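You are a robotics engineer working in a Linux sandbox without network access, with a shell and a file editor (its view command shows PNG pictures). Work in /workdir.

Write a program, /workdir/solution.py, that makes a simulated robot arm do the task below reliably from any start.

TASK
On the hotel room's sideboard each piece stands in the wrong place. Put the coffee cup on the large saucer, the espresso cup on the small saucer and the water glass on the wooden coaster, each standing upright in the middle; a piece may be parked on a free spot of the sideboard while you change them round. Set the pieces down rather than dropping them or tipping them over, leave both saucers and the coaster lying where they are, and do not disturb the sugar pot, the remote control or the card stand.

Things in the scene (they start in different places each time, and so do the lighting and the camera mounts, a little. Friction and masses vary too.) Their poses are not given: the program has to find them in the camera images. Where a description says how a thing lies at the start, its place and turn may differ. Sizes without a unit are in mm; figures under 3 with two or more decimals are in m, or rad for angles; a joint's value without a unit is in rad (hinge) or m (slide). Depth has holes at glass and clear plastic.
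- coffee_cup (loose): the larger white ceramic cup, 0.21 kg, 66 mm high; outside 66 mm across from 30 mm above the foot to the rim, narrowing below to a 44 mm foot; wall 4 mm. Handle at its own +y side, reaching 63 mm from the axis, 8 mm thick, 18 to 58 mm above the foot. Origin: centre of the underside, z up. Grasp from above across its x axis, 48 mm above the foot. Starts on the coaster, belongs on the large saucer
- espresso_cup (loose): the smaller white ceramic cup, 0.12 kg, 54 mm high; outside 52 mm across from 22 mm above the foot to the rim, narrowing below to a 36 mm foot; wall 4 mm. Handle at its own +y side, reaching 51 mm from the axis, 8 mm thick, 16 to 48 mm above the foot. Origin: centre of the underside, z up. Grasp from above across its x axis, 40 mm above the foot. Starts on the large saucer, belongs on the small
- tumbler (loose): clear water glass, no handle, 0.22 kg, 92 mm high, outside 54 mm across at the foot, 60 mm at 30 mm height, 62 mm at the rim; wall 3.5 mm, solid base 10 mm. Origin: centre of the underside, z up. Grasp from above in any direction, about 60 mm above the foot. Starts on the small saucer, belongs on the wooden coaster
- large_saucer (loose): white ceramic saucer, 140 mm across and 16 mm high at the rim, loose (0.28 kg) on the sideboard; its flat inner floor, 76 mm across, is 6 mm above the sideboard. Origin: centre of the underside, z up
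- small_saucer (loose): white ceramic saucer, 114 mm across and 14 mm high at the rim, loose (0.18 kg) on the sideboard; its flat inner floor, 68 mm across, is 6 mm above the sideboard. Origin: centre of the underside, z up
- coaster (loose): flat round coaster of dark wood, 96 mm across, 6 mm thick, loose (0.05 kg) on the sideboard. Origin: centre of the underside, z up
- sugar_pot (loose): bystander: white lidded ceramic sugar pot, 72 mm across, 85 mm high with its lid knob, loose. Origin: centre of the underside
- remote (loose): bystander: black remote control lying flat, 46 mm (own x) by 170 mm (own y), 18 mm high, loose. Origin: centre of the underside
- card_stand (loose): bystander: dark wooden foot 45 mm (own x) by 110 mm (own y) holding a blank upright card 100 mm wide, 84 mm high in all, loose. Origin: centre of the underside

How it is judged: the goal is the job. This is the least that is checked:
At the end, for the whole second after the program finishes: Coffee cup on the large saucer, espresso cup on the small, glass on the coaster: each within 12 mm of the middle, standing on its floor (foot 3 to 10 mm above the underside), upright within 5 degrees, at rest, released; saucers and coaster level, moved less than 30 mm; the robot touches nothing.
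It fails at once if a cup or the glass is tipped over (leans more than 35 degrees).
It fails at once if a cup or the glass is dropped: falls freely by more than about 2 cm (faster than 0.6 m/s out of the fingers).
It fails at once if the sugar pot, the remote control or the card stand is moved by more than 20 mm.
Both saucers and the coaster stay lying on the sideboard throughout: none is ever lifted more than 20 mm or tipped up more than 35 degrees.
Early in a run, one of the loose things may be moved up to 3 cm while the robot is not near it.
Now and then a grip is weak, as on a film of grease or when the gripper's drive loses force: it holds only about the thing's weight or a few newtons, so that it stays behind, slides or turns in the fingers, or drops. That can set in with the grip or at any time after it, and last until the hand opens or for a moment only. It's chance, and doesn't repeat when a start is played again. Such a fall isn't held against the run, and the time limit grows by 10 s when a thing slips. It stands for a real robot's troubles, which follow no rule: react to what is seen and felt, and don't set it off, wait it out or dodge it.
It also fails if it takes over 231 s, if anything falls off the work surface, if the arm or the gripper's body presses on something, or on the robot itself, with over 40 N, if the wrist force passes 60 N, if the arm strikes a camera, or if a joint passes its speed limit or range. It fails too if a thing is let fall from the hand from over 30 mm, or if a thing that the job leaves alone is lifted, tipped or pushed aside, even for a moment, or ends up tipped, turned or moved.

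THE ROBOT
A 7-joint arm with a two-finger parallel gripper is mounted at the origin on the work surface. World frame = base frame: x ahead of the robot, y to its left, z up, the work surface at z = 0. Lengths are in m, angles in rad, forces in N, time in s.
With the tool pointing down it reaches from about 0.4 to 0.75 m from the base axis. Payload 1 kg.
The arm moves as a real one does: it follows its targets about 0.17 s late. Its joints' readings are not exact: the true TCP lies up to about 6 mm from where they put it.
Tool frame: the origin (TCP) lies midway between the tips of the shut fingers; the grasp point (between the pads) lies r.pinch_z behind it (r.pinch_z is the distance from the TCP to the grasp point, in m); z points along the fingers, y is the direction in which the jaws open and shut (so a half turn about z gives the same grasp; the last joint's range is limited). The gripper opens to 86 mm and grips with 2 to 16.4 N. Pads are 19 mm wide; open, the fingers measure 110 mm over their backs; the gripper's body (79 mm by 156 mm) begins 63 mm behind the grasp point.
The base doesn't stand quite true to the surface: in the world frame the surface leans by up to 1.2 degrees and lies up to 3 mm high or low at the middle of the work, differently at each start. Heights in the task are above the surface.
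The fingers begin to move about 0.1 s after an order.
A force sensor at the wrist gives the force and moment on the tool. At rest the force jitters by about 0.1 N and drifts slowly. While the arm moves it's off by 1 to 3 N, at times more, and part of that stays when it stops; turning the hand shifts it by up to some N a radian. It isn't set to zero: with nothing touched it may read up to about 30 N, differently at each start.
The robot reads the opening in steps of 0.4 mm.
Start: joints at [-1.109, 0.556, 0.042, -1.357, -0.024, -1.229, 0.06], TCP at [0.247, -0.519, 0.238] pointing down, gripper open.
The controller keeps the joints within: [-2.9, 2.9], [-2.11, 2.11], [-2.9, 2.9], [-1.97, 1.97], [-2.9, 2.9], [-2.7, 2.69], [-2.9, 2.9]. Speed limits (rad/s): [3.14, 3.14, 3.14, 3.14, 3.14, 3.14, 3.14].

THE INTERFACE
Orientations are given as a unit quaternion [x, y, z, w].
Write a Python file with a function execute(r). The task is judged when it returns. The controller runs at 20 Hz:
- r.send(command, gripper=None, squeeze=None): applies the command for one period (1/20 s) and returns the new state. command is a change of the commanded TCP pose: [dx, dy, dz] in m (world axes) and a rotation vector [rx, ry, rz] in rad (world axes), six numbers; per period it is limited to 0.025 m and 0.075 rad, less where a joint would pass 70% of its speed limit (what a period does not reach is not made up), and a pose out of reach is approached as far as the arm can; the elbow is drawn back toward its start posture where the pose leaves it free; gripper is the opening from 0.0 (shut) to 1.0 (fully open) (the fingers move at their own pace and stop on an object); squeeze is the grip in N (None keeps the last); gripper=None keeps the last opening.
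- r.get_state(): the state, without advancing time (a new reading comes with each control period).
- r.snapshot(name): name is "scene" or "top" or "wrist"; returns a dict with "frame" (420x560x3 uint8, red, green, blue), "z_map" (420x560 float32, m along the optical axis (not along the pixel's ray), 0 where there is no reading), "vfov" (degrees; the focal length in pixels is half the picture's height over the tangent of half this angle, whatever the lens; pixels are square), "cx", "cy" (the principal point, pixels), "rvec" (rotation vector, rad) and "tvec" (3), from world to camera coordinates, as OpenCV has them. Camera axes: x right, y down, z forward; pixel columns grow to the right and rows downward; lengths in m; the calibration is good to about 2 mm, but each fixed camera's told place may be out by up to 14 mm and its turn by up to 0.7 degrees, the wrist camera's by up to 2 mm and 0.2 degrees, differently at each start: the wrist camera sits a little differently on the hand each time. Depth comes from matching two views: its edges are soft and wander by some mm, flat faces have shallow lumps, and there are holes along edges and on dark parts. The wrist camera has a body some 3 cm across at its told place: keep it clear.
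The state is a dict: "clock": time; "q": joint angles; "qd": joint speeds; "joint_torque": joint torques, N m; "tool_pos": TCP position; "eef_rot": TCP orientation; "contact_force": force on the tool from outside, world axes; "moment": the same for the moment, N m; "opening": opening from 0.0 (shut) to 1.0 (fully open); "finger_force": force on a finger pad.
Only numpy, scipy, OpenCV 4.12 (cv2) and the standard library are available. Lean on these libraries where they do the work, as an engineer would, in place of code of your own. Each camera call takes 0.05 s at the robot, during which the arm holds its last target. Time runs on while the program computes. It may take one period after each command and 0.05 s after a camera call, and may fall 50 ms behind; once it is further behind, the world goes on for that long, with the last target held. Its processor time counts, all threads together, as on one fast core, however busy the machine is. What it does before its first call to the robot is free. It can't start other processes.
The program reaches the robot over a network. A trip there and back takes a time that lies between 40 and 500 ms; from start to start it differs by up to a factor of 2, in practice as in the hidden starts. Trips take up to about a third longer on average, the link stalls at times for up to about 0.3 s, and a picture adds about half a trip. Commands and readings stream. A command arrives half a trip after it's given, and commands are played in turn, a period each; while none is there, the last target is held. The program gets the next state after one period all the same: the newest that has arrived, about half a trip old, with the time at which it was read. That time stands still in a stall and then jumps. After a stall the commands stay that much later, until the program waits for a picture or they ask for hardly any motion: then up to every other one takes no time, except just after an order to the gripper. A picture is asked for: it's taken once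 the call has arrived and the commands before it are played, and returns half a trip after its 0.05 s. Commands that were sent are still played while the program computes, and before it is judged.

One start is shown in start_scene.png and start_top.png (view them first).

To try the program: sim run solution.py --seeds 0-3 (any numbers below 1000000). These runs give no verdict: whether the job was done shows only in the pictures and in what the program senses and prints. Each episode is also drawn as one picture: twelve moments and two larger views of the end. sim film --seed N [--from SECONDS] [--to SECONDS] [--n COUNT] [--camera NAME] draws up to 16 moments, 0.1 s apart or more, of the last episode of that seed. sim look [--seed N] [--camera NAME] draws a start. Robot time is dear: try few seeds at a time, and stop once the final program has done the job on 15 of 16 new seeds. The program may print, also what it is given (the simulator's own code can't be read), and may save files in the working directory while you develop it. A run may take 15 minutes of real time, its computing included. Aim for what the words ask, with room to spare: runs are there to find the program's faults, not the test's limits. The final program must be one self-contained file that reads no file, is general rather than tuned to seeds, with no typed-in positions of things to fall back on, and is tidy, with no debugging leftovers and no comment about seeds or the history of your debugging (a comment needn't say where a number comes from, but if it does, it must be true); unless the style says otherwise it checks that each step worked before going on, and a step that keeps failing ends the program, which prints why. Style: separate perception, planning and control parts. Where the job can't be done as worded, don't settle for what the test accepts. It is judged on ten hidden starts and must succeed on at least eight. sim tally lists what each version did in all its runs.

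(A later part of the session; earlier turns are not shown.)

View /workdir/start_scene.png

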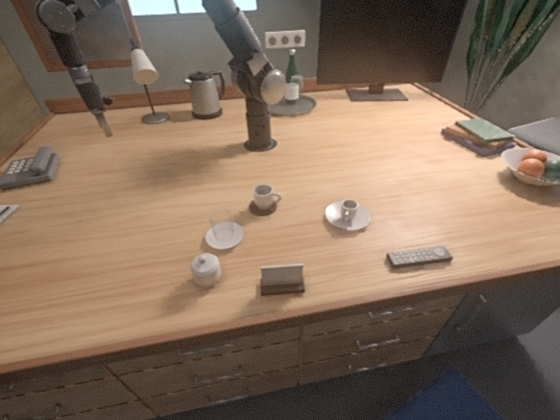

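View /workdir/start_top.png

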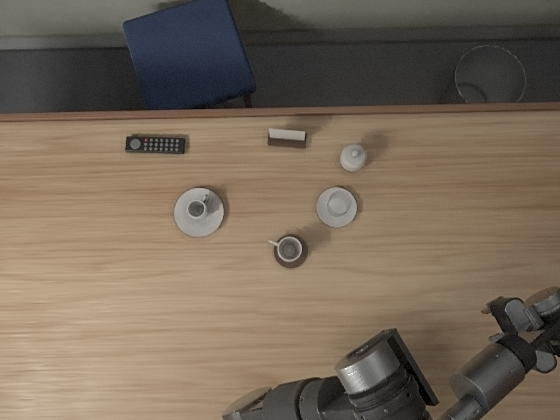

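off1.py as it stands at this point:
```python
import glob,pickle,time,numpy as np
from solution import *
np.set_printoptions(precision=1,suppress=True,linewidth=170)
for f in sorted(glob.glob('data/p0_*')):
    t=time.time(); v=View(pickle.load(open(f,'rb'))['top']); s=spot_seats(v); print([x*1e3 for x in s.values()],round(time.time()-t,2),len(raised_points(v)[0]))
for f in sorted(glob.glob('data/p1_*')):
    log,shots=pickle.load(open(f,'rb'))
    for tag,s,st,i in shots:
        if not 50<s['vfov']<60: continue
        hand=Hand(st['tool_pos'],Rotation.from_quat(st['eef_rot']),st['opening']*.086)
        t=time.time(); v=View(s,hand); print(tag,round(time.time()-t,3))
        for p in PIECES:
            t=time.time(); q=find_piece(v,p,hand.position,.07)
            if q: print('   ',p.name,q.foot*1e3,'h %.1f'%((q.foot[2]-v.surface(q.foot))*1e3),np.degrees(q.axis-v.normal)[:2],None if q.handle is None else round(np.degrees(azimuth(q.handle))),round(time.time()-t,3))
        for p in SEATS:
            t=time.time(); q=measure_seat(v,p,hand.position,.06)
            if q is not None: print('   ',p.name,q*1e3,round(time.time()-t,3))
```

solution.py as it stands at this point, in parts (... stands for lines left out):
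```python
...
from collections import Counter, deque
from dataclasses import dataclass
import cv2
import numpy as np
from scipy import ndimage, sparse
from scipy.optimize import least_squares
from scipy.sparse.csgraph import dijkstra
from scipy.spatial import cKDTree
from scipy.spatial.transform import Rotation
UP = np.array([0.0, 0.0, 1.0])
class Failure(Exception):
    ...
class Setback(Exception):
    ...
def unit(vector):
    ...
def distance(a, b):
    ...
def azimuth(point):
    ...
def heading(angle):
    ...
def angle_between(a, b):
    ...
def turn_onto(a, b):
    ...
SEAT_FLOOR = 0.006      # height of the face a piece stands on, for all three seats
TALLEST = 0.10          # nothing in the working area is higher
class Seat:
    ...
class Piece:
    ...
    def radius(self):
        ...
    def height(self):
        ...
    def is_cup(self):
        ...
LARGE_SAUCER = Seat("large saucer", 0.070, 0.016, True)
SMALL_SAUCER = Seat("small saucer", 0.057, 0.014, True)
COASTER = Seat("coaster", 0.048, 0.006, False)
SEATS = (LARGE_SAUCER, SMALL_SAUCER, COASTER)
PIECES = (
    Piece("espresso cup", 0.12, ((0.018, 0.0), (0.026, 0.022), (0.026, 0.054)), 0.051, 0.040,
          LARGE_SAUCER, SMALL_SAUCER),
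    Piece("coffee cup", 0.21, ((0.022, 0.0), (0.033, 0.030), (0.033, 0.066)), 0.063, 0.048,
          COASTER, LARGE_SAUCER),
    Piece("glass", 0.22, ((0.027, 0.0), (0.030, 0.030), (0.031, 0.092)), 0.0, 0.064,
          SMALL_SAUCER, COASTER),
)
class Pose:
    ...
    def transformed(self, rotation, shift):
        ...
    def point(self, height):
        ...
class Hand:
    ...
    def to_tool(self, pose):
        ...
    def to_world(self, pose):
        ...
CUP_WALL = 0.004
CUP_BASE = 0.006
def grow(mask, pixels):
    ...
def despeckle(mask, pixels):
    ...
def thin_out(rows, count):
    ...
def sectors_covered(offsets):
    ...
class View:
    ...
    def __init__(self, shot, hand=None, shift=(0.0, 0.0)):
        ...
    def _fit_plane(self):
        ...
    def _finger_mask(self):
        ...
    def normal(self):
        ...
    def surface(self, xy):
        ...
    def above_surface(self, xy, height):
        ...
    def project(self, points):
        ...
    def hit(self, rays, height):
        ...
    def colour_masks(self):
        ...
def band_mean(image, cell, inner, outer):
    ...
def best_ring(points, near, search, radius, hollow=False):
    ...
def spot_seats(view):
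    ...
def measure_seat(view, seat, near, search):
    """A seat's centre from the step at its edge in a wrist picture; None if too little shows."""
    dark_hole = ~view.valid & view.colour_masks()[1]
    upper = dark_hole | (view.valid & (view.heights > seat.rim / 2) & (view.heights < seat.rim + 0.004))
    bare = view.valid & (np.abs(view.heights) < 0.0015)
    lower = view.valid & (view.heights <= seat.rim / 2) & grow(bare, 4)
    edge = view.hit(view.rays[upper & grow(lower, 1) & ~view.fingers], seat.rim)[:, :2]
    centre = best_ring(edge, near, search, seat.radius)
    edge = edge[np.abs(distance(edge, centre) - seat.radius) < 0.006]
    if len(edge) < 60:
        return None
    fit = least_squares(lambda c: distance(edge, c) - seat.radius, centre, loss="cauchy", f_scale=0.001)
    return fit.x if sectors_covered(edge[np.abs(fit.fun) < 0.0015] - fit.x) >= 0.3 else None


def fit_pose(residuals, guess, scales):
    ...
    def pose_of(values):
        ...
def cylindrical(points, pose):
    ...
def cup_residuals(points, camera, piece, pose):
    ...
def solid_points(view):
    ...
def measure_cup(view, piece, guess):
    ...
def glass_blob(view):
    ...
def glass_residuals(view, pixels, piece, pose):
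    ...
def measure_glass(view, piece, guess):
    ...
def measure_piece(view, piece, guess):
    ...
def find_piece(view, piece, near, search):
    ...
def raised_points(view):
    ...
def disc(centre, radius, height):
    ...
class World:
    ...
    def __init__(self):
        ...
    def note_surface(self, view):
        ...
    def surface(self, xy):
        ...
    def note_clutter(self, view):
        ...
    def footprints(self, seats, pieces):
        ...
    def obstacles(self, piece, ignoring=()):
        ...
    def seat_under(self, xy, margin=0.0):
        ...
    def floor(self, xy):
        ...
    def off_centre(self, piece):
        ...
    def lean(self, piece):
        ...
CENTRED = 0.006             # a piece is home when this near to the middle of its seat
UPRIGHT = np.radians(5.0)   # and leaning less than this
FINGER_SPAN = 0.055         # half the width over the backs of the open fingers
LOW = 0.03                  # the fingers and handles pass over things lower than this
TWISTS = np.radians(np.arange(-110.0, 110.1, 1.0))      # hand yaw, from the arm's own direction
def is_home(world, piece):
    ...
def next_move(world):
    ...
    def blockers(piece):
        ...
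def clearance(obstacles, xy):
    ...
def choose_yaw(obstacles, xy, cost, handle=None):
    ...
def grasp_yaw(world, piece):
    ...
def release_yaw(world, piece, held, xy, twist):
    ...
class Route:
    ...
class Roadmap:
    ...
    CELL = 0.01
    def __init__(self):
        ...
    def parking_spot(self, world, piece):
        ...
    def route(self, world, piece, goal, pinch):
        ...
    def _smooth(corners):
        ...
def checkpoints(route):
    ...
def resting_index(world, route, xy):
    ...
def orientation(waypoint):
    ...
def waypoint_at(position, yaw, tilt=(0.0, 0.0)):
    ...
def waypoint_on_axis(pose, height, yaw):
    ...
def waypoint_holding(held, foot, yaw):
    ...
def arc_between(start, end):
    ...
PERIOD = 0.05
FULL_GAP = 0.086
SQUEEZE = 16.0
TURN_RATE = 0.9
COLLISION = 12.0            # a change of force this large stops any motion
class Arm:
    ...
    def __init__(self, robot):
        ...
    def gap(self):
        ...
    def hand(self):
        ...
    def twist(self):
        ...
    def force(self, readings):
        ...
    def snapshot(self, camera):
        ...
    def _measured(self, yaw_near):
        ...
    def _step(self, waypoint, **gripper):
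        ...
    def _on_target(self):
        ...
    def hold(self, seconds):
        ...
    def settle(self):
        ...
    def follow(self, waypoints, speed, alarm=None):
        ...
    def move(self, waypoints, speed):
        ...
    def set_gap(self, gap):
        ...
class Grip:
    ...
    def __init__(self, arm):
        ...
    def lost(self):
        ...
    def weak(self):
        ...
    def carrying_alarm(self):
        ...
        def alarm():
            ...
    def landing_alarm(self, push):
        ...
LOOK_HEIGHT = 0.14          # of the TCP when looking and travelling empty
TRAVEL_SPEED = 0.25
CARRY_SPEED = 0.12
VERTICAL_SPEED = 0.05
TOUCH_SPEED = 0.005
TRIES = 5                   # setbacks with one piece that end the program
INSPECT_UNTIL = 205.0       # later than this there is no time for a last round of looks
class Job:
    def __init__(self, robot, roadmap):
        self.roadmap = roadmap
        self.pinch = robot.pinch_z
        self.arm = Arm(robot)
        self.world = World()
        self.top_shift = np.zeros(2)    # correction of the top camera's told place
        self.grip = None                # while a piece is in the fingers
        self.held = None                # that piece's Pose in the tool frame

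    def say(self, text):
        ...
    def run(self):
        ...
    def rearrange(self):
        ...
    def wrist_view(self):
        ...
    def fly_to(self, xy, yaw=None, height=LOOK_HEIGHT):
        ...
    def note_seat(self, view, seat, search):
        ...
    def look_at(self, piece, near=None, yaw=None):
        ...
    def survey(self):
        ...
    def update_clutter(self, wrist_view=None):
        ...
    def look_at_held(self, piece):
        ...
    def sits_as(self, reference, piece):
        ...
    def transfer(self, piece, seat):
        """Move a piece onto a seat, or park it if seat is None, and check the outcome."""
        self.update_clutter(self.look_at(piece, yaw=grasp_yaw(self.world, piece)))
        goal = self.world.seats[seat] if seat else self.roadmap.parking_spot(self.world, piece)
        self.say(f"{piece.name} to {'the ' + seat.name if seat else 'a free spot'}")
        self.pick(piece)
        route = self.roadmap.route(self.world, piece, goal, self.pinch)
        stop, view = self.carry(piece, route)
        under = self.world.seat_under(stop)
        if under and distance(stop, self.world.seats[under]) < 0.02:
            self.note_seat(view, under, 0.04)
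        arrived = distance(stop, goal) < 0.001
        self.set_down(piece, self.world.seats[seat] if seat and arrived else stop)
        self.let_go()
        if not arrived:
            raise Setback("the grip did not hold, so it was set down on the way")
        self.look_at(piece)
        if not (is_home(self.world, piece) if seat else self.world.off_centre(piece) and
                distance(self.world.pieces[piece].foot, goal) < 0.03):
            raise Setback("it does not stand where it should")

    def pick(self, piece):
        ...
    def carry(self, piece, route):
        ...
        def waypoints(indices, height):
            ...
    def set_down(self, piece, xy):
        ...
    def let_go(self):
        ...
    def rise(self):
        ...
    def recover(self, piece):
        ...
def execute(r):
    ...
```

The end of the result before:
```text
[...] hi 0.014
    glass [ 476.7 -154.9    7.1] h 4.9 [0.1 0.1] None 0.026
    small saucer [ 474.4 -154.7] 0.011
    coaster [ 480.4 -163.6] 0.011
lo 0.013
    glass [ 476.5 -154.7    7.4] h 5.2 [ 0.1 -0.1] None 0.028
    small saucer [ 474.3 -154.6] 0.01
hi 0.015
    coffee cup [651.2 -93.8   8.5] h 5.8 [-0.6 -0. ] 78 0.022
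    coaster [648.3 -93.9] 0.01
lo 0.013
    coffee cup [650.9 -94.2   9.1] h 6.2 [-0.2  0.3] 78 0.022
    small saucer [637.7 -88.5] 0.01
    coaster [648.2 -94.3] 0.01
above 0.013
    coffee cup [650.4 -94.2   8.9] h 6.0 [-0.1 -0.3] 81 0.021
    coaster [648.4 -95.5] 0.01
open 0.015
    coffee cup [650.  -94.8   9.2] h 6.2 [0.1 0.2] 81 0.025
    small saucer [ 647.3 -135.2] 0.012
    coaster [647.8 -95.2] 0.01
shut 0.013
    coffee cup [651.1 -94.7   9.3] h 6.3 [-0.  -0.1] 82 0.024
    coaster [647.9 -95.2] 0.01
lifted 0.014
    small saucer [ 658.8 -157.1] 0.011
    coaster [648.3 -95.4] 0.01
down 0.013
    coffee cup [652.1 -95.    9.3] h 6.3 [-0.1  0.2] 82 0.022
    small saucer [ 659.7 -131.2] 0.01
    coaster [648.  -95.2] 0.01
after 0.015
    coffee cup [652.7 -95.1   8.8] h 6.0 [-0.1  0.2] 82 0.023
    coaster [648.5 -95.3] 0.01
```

```bash
cd /workdir; python3 - <<'E'
s=open('solution.py').read()
s=s.replace("""    edge = view.hit(view.rays[upper & grow(lower, 1) & ~view.fingers], seat.rim)[:, :2]
""","""    taller = grow(view.valid & (view.heights > seat.rim + 0.004), 4)
    edge = view.hit(view.rays[upper & grow(lower, 1) & ~taller], seat.rim)[:, :2]
""")
s=s.replace("""        self.held = None                # that piece's Pose in the tool frame
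""","""        self.held = None                # that piece's Pose in the tool frame
        self.gripped = None             # the same at the moment it was gripped
""")
s=s.replace("""        if not (is_home(self.world, piece) if seat else self.world.off_centre(piece) and
                distance(self.world.pieces[piece].foot, goal) < 0.03):
""","""        if not (is_home(self.world, piece) if seat else distance(self.world.pieces[piece].foot, goal) < 0.03):
""")
open('solution.py','w').write(s)
E
cat > suffix.py <<'E'

# ---- development recorder / fault injector (not part of the solution)
import pickle, time as _t, traceback
FAULT = None
_exec = execute
class Rec:
    def __init__(s, r): s.r=r; s.pinch_z=r.pinch_z; s.log=[]; s.shots=[]; s.hook=None
    def get_state(s): return s.r.get_state()
    def send(s,c,**k):
        if s.hook: k=s.hook(s,c,k)
        st=s.r.send(c,**k); s.log.append((np.array(c),k,st)); return st
    def snapshot(s,n):
        x=s.r.snapshot(n); s.shots.append((n,x,s.r.get_state(),len(s.log))); return x
_lah=Job.look_at_held
def lah(self,piece):
    v,ok=_lah(self,piece); p=self.world.pieces[piece]
    self.say(f"   held {np.round(self.held.foot*1e3,1)} ax {np.round(np.degrees(self.held.axis[:2]),1)} h {1e3*(p.foot[2]-v.surface(p.foot)):.1f} ok {ok} F {self.arm.force(3).round(1)} gap {self.arm.gap*1e3:.1f} ff {self.arm.state['finger_force']:.1f}")
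    return v,ok
Job.look_at_held=lah
_la=Job.look_at
def la(self,piece,*a,**k):
    v=_la(self,piece,*a,**k); p=self.world.pieces[piece]; st=self.world.seat_under(p.foot,.03)
    self.say(f"   saw {piece.name} {np.round(p.foot[:2]*1e3,1)} h {1e3*(p.foot[2]-v.surface(p.foot)):.1f} lean {np.degrees(self.world.lean(piece)):.1f} {st and st.name} {st and np.round(self.world.seats[st]*1e3,1)}")
    return v
Job.look_at=la
_rt=Roadmap.route; ROUTES=[]
def rt(self,world,piece,goal,pinch):
    x=_rt(self,world,piece,goal,pinch); ROUTES.append((world.obstacles(piece),x.points,x.height))
    ob=world.obstacles(piece); print(f"          route n {len(x.points)} height {x.height:.3f} tall clearance {clearance(ob[ob[:,2]>LOW],x.points).min():.3f} rmin {np.linalg.norm(x.points,axis=1).min():.3f}")
    return x
Roadmap.route=rt
def execute(r):
    rec=Rec(r)
    if FAULT: rec.hook=FAULT()
    try: _exec(rec)
    except Exception: print(traceback.format_exc())
    name=f'data/run_{_t.time():.2f}.pk'; print(name)
    pickle.dump((rec.log,rec.shots,ROUTES),open(name,'wb'))
E
OMP_NUM_THREADS=1 python3 off1.py | grep -E "sauc|coast"; cat solution.py suffix.py > dev.py; sim run dev.py --seeds 0-1
```

```text
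    large saucer [ 582.  -247.6] 0.012
    large saucer [ 581.7 -247.7] 0.012
    small saucer [465.7 295.2] 0.011
    small saucer [465.8 294.9] 0.01
    large saucer [477.5 420.6] 0.011
    large saucer [477.5 420.4] 0.011
    small saucer [ 474.4 -154.7] 0.011
    small saucer [ 474.3 -154.6] 0.009
    coaster [648.3 -93.9] 0.009
    coaster [648.3 -94.3] 0.01
    coaster [648.4 -95.6] 0.01
    coaster [647.8 -95.2] 0.009
    coaster [647.9 -95.3] 0.01
    coaster [648.2 -95.5] 0.01
    coaster [648.  -95.3] 0.01
    coaster [648.5 -95.4] 0.01
seed 0: stopped at 141.32 s: the program stopped with an error, or used up its computing time (141.32 s, 1.61 s of it while the program computed)
  peaks (forces smoothed over 0.04 s; joint_speed as a share of its limit): {'wrist_N': 24.31, 'joint_speed': 0.29}
  printed:
    Traceback (most recent call last):
      File "/workdir/dev.py", line 1119, in execute
        pickle.dump((rec.log,rec.shots,ROUTES),open(name,'wb'))
        ~~~~~~~~~~~^^^^^^^^^^^^^^^^^^^^^^^^^^^^^^^^^^^^^^^^^^^^
    OSError: [Errno 27] File too large
    [  7.3 s]    saw glass [ 476.6 -154.7] h 5.3 lean 0.6 small saucer [ 474.3 -154.5]
    [  9.8 s]    saw coffee cup [651.  -93.8] h 5.9 lean 0.8 coaster [648.6 -94.1]
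    [ 15.6 s]    saw espresso cup [479.4 420.3] h 5.8 lean 1.1 large saucer [477.6 420.7]
    [ 21.9 s]    saw espresso cup [479.7 420.8] h 5.7 lean 1.1 large saucer [478.4 421.5]
    [ 22.4 s] espresso cup to a free spot
    [ 27.5 s]    held [-0.5 -0.9 28.2] ax [0.5 1. ] h 6.1 ok True F [  5.4  11.9 -19.6] gap 50.9 ff 16.0
              route n 81 height 0.034 tall clearance 0.155 rmin 0.461
    [ 29.4 s]    held [-0.5 -0.7 28.4] ax [0.6 0.8] h 33.8 ok True F [  5.8  12.5 -21.7] gap 50.9 ff 15.9
    [ 33.2 s]    held [-0.6 -0.9 28.2] ax [0.5 0.9] h 32.9 ok True F [  6.3  12.2 -21.2] gap 50.9 ff 15.9
    [ 35.6 s]    held [-0.5 -0.6 28.1] ax [0.4 0.6] h 33.7 ok True F [  6.8  12.3 -21.7] gap 50.9 ff 15.9
    [ 40.0 s]    held [-0.5 -0.7 28. ] ax [0.6 0.7] h 0.1 ok True F [ 3.8 13.1 -5.7] gap 50.9 ff 15.9
    [ 44.2 s]    saw espresso cup [462.3  29.8] h -0.1 lean 0.7 None None
    [ 51.6 s]    saw coffee cup [650.3 -94.1] h 6.0 lean 1.1 coaster [648.4 -95.9]
    [ 52.1 s] coffee cup to the large saucer
    [ 56.9 s]    held [ 0.4 -0.5 36.1] ax [-0.5  0.1] h 6.2 ok True F [  5.3  10.  -19.5] gap 64.6 ff 16.0
              route n 114 height 0.036 tall clearance 0.118 rmin 0.581
    [ 58.8 s]    held [ 0.4 -0.1 36.1] ax [-0.6 -0.4] h 35.4 ok True F [  4.9  10.2 -22.1] gap 64.6 ff 16.0
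    [ 64.8 s]    held [ 0.3 -0.2 36.1] ax [-0.4 -0.1] h 35.2 ok True F [  5.8   9.8 -22.2] gap 64.6 ff 16.0
    [ 67.2 s]    held [ 1.4 -0.3 36.1] ax [-0.6  0.1] h 35.4 ok True F [  6.4   9.6 -22.1] gap 64.6 ff 16.0
    [ 71.5 s]    held [ 0.3 -0.4 36. ] ax [-0.5 -0. ] h 6.4 ok True F [  4.    8.9 -12.1] gap 64.6 ff 16.0
    [ 75.5 s]    saw coffee cup [480.7 419.1] h 6.0 lean 0.8 large saucer [478.5 419.5]
    [ 82.8 s]    saw glass [ 476.6 -155. ] h 5.2 lean 0.6 small saucer [ 473.8 -154.9]
    [ 83.3 s] glass to the coaster
    [ 88.5 s]    held [-0.2 -1.  51.9] ax [0.2 0.7] h 5.5 ok True F [  5.1  12.  -19.2] gap 62.1 ff 16.0
              route n 39 height 0.045 tall clearance 0.119 rmin 0.501
    [ 90.5 s]    held [-0.5 -0.2 52. ] ax [0.2 0.6] h 45.7 ok True F [  5.2  12.2 -22.3] gap 62.1 ff 16.0
    [ 93.4 s]    held [-0.3 -0.8 52. ] ax [0.2 0.6] h 45.3 ok True F [  5.   11.9 -22. ] gap 62.1 ff 16.0
    [ 98.2 s]    held [-0.5 -1.  51.9] ax [0.4 0.7] h 5.5 ok True F [  3.4  12.3 -12. ] gap 62.1 ff 16.0
    [102.1 s]    saw glass [650.7 -95.2] h 5.2 lean 0.6 coaster [648.3 -94.3]
    [105.8 s]    saw espresso cup [462.7  30.4] h -0.4 lean 1.4 None None
    [106.3 s] espresso cup to the small saucer
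    [111.2 s]    held [-0.2 -0.3 28.4] ax [0.4 0.1] h 0.1 ok True F [  6.4  12.3 -19.5] gap 50.9 ff 16.0
              route n 40 height 0.034 tall clearance 0.150 rmin 0.462
    [113.1 s]    held [-0.6 -0.7 28.3] ax [0.9 0.7] h 34.1 ok True F [  6.6  11.9 -21.6] gap 50.9 ff 16.0
    [115.1 s]    held [-0.  -0.4 28. ] ax [0.8 0.5] h 34.0 ok True F [  6.9  12.3 -21.6] gap 50.9 ff 16.0
    [119.5 s]    held [-0.5 -0.5 28.4] ax [0.8 0.3] h 33.6 ok True F [  7.1  12.2 -21.5] gap 50.9 ff 16.0
    [123.9 s]    held [-0.4 -0.4 28.1] ax [0.6 0.3] h 6.2 ok True F [ 4.2 15.4  0.9] gap 50.9 ff 16.0
    [128.5 s]    saw espresso cup [ 478.3 -155.5] h 5.9 lean 0.5 small saucer [ 475.8 -154.6]
    [129.0 s]    saw espresso cup [ 478.5 -155.4] h 5.7 lean 0.8 small saucer [ 475.9 -155. ]
    [135.0 s]    saw glass [650.7 -95.1] h 5.2 lean 0.6 coaster [648.2 -94.5]
    [141.2 s]    saw coffee cup [480.6 420.6] h 6.0 lean 1.5 large saucer [477.3 420.7]
    [141.2 s] the espresso cup stands 2.7 mm from the middle of the small saucer, leaning 0.8 degrees
    [141.2 s] the coffee cup stands 3.3 mm from the middle of the large saucer, leaning 1.5 degrees
    [141.2 s] the glass stands 2.6 mm from the middle of the coaster, leaning 0.6 degrees
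    [141.2 s] done
    data/run_1799220178.66.pk
seed 1: stopped at 131.83 s: the program stopped with an error, or used up its computing time (131.83 s, 1.62 s of it while the program computed)
  peaks (forces smoothed over 0.04 s; joint_speed as a share of its limit): {'wrist_N': 16.41, 'joint_speed': 0.38}
  printed:
    Traceback (most recent call last):
      File "/workdir/dev.py", line 1119, in execute
        pickle.dump((rec.log,rec.shots,ROUTES),open(name,'wb'))
        ~~~~~~~~~~~^^^^^^^^^^^^^^^^^^^^^^^^^^^^^^^^^^^^^^^^^^^^
    OSError: [Errno 27] File too large
    [  6.6 s]    saw espresso cup [ 581.2 -247.7] h 5.5 lean 0.6 large saucer [ 581.7 -247.6]
    [ 11.9 s]    saw coffee cup [543.5 105.6] h 5.9 lean 0.4 coaster [543.8 105.8]
    [ 15.7 s]    saw glass [466.1 295.8] h 2.9 lean 0.7 small saucer [465.7 295. ]
    [ 22.8 s]    saw espresso cup [ 582.1 -250.8] h 5.4 lean 0.8 large saucer [ 583.5 -250.2]
    [ 23.2 s] espresso cup to a free spot
    [ 28.0 s]    held [ 0.  -1.7 28. ] ax [-0.1 -0.8] h 6.0 ok True F [  1.7 -11.5  -4.8] gap 50.9 ff 16.0
              route n 41 height 0.034 tall clearance 0.157 rmin 0.449
    [ 29.8 s]    held [-0.1 -2.  28.2] ax [-0.1 -0.4] h 33.7 ok True F [  1.5 -11.4  -6.3] gap 50.9 ff 16.0
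    [ 31.8 s]    held [ 0.1 -2.  28.1] ax [-0.1 -0.6] h 34.0 ok True F [  1.7 -11.7  -5.9] gap 50.9 ff 16.0
    [ 34.2 s]    held [ 0.1 -2.  28. ] ax [-0.2 -0.6] h 33.6 ok True F [  2.  -11.4  -6.2] gap 50.9 ff 16.0
    [ 38.6 s]    held [-0.1 -2.2 27.8] ax [ 0.1 -0.2] h 0.1 ok True F [-0.3 -9.3 11.1] gap 50.9 ff 16.0
    [ 42.7 s]    saw espresso cup [ 431.5 -131. ] h -0.4 lean 0.8 None None
    [ 49.1 s]    saw coffee cup [542.7 105.6] h 5.9 lean 1.0 coaster [543.1 105.5]
    [ 49.5 s] coffee cup to the large saucer
    [ 54.2 s]    held [ 0.3 -2.5 36.2] ax [0.5 0.2] h 6.2 ok True F [  2.2 -10.3  -4.1] gap 64.6 ff 16.0
              route n 81 height 0.036 tall clearance 0.122 rmin 0.552
    [ 55.9 s]    held [ 0.4 -2.4 36.3] ax [0.4 0. ] h 35.4 ok True F [  2.2 -10.2  -7.2] gap 64.6 ff 16.0
    [ 59.9 s]    held [ 0.4 -2.4 36.1] ax [ 0.4 -0.2] h 35.0 ok True F [  2.3 -10.5  -7. ] gap 64.6 ff 16.0
    [ 62.4 s]    held [ 0.4 -2.7 36.1] ax [ 0.4 -0. ] h 34.8 ok True F [  2.2 -10.5  -6.7] gap 64.6 ff 16.0
    [ 65.6 s]    held [-0.1 -2.1 34.2] ax [ 0.6 -0.4] h 6.1 ok True F [ 1.9 -9.5 -1.5] gap 64.6 ff 16.0
    [ 69.5 s]    saw coffee cup [ 580.8 -248.4] h 6.0 lean 0.7 large saucer [ 580.7 -248.2]
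    [ 75.2 s]    saw glass [466.3 295.9] h 2.7 lean 0.6 small saucer [465.8 295.2]
    [ 75.7 s] glass to the coaster
    [ 80.3 s]    held [-0.5 -2.7 51.6] ax [0.9 0.5] h 4.1 ok True F [  2.2 -10.3  -4.2] gap 62.1 ff 16.0
              route n 43 height 0.045 tall clearance 0.217 rmin 0.546
    [ 82.4 s]    held [-0.6 -2.5 51.7] ax [1.  0.5] h 45.4 ok True F [ 2.  -9.9 -7.5] gap 62.1 ff 16.0
    [ 84.4 s]    held [-0.5 -3.3 51.7] ax [0.9 0.5] h 45.6 ok True F [  1.9 -10.2  -7.4] gap 62.1 ff 16.0
    [ 86.8 s]    held [-0.1 -2.2 51. ] ax [0.9 0.5] h 44.4 ok True F [  2.4 -10.3  -7.2] gap 62.1 ff 16.0
    [ 91.6 s]    held [-0.9 -2.5 51.5] ax [1.2 0.4] h 4.1 ok True F [-0.1 -9.6  5.8] gap 62.1 ff 15.9
    [ 95.4 s]    saw glass [545.7 105.7] h 2.5 lean 0.6 coaster [544.1 105.8]
    [ 99.0 s]    saw espresso cup [ 430.7 -131.1] h -0.4 lean 0.9 None None
    [ 99.5 s] espresso cup to the small saucer
    [104.2 s]    held [ 0.4 -2.1 28.5] ax [-0.5 -0.4] h -0.0 ok True F [  1.7 -11.3  -4.8] gap 50.9 ff 16.0
              route n 91 height 0.034 tall clearance 0.108 rmin 0.417
    [106.1 s]    held [ 0.1 -1.9 28.6] ax [-0.1 -0.6] h 33.8 ok True F [  1.8 -11.4  -6.2] gap 50.9 ff 16.0
    [110.1 s]    held [ 0.2 -1.9 28.4] ax [-0.  -0.5] h 33.7 ok True F [  2.4 -11.3  -6.2] gap 50.9 ff 16.0
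    [114.5 s]    held [ 0.2 -1.9 28.3] ax [-0.3 -0.7] h 34.1 ok True F [  2.4 -10.9  -6. ] gap 50.9 ff 16.0
    [118.8 s]    held [-0.4 -2.  28.3] ax [ 0.6 -0.6] h 6.1 ok True F [ -0.7 -11.6   9.7] gap 50.9 ff 16.0
    [122.9 s]    saw espresso cup [470.6 296.8] h 5.6 lean 0.1 small saucer [468.5 296.5]
    [123.3 s]    saw espresso cup [470.5 296.4] h 5.7 lean 0.5 small saucer [468.6 296.5]
    [127.6 s]    saw glass [545.7 105.9] h 2.5 lean 0.5 coaster [544.2 105.8]
    [131.7 s]    saw coffee cup [ 581.8 -248.9] h 5.8 lean 0.5 large saucer [ 581.6 -248. ]
    [131.7 s] the espresso cup stands 1.9 mm from the middle of the small saucer, leaning 0.5 degrees
    [131.7 s] the coffee cup stands 1.0 mm from the middle of the large saucer, leaning 0.5 degrees
    [131.7 s] the glass stands 1.5 mm from the middle of the coaster, leaning 0.5 degrees
    [131.7 s] done
    data/run_1799220177.92.pk
seed 0 drawn, picture: /workdir/pics/film_10_0.png
seed 1 drawn, picture: /workdir/pics/film_10_1.png
2 run
```

View /workdir/pics/film_10_1.png

```bash
cd /workdir; ls -la data | tail -3; rm data/run_*; wc -l solution.py; awk 'length>115' solution.py
```

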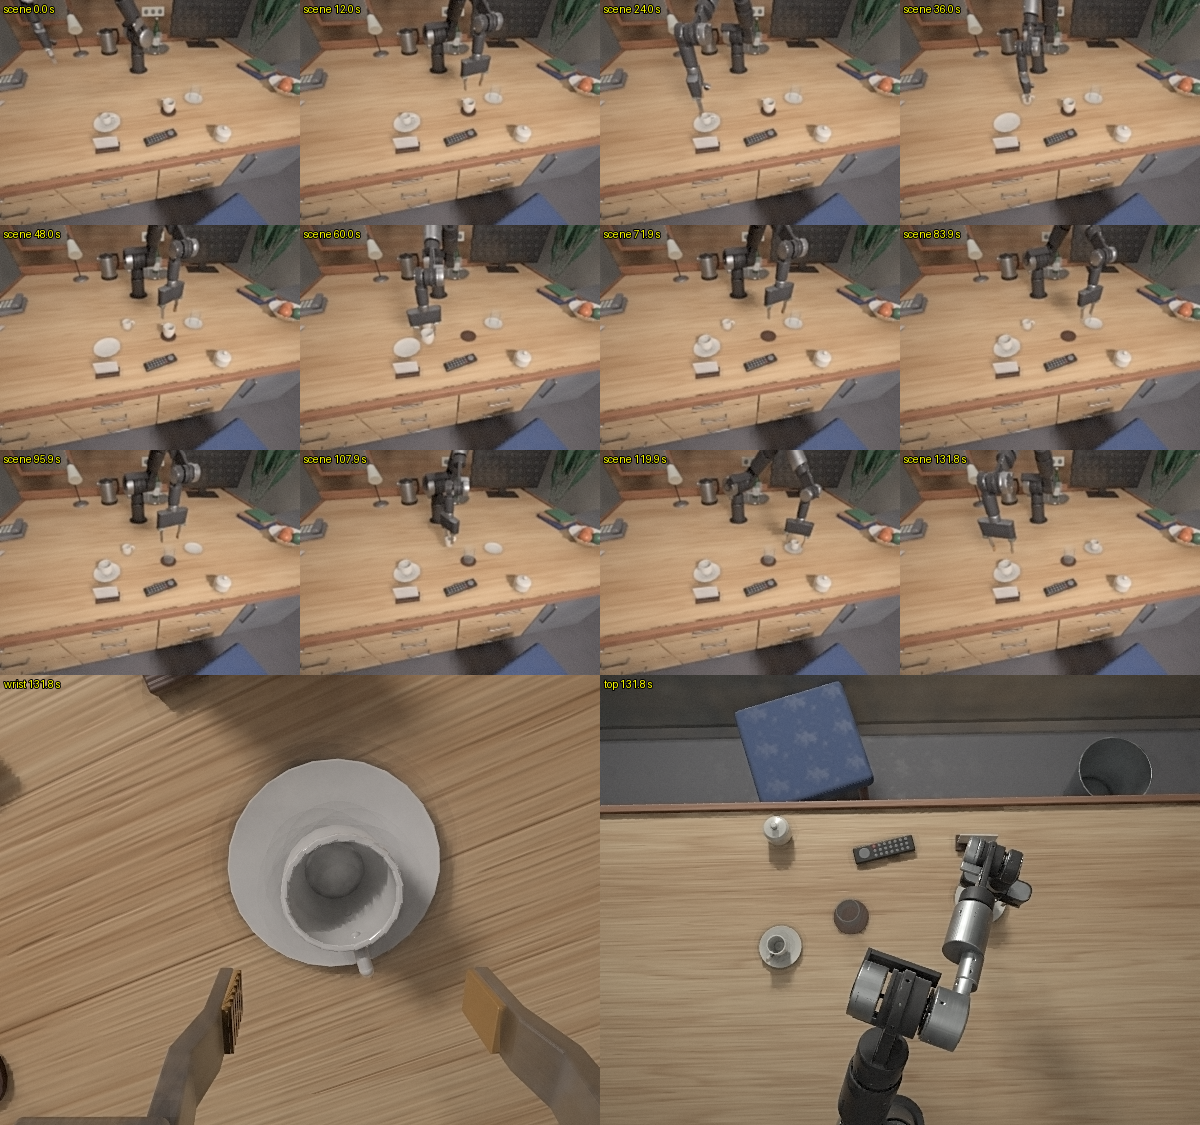

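```text
-rw-r--r-- 1 agent agent 25242747 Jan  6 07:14 p1_1799219693.850.pk
-rw-r--r-- 1 agent agent 67108864 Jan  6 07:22 run_1799220177.92.pk
-rw-r--r-- 1 agent agent 67108864 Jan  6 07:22 run_1799220178.66.pk
1081 solution.py
            return [waypoint_holding(self.held, np.append(route.points[i], self.world.surface(route.points[i]) + height),
```

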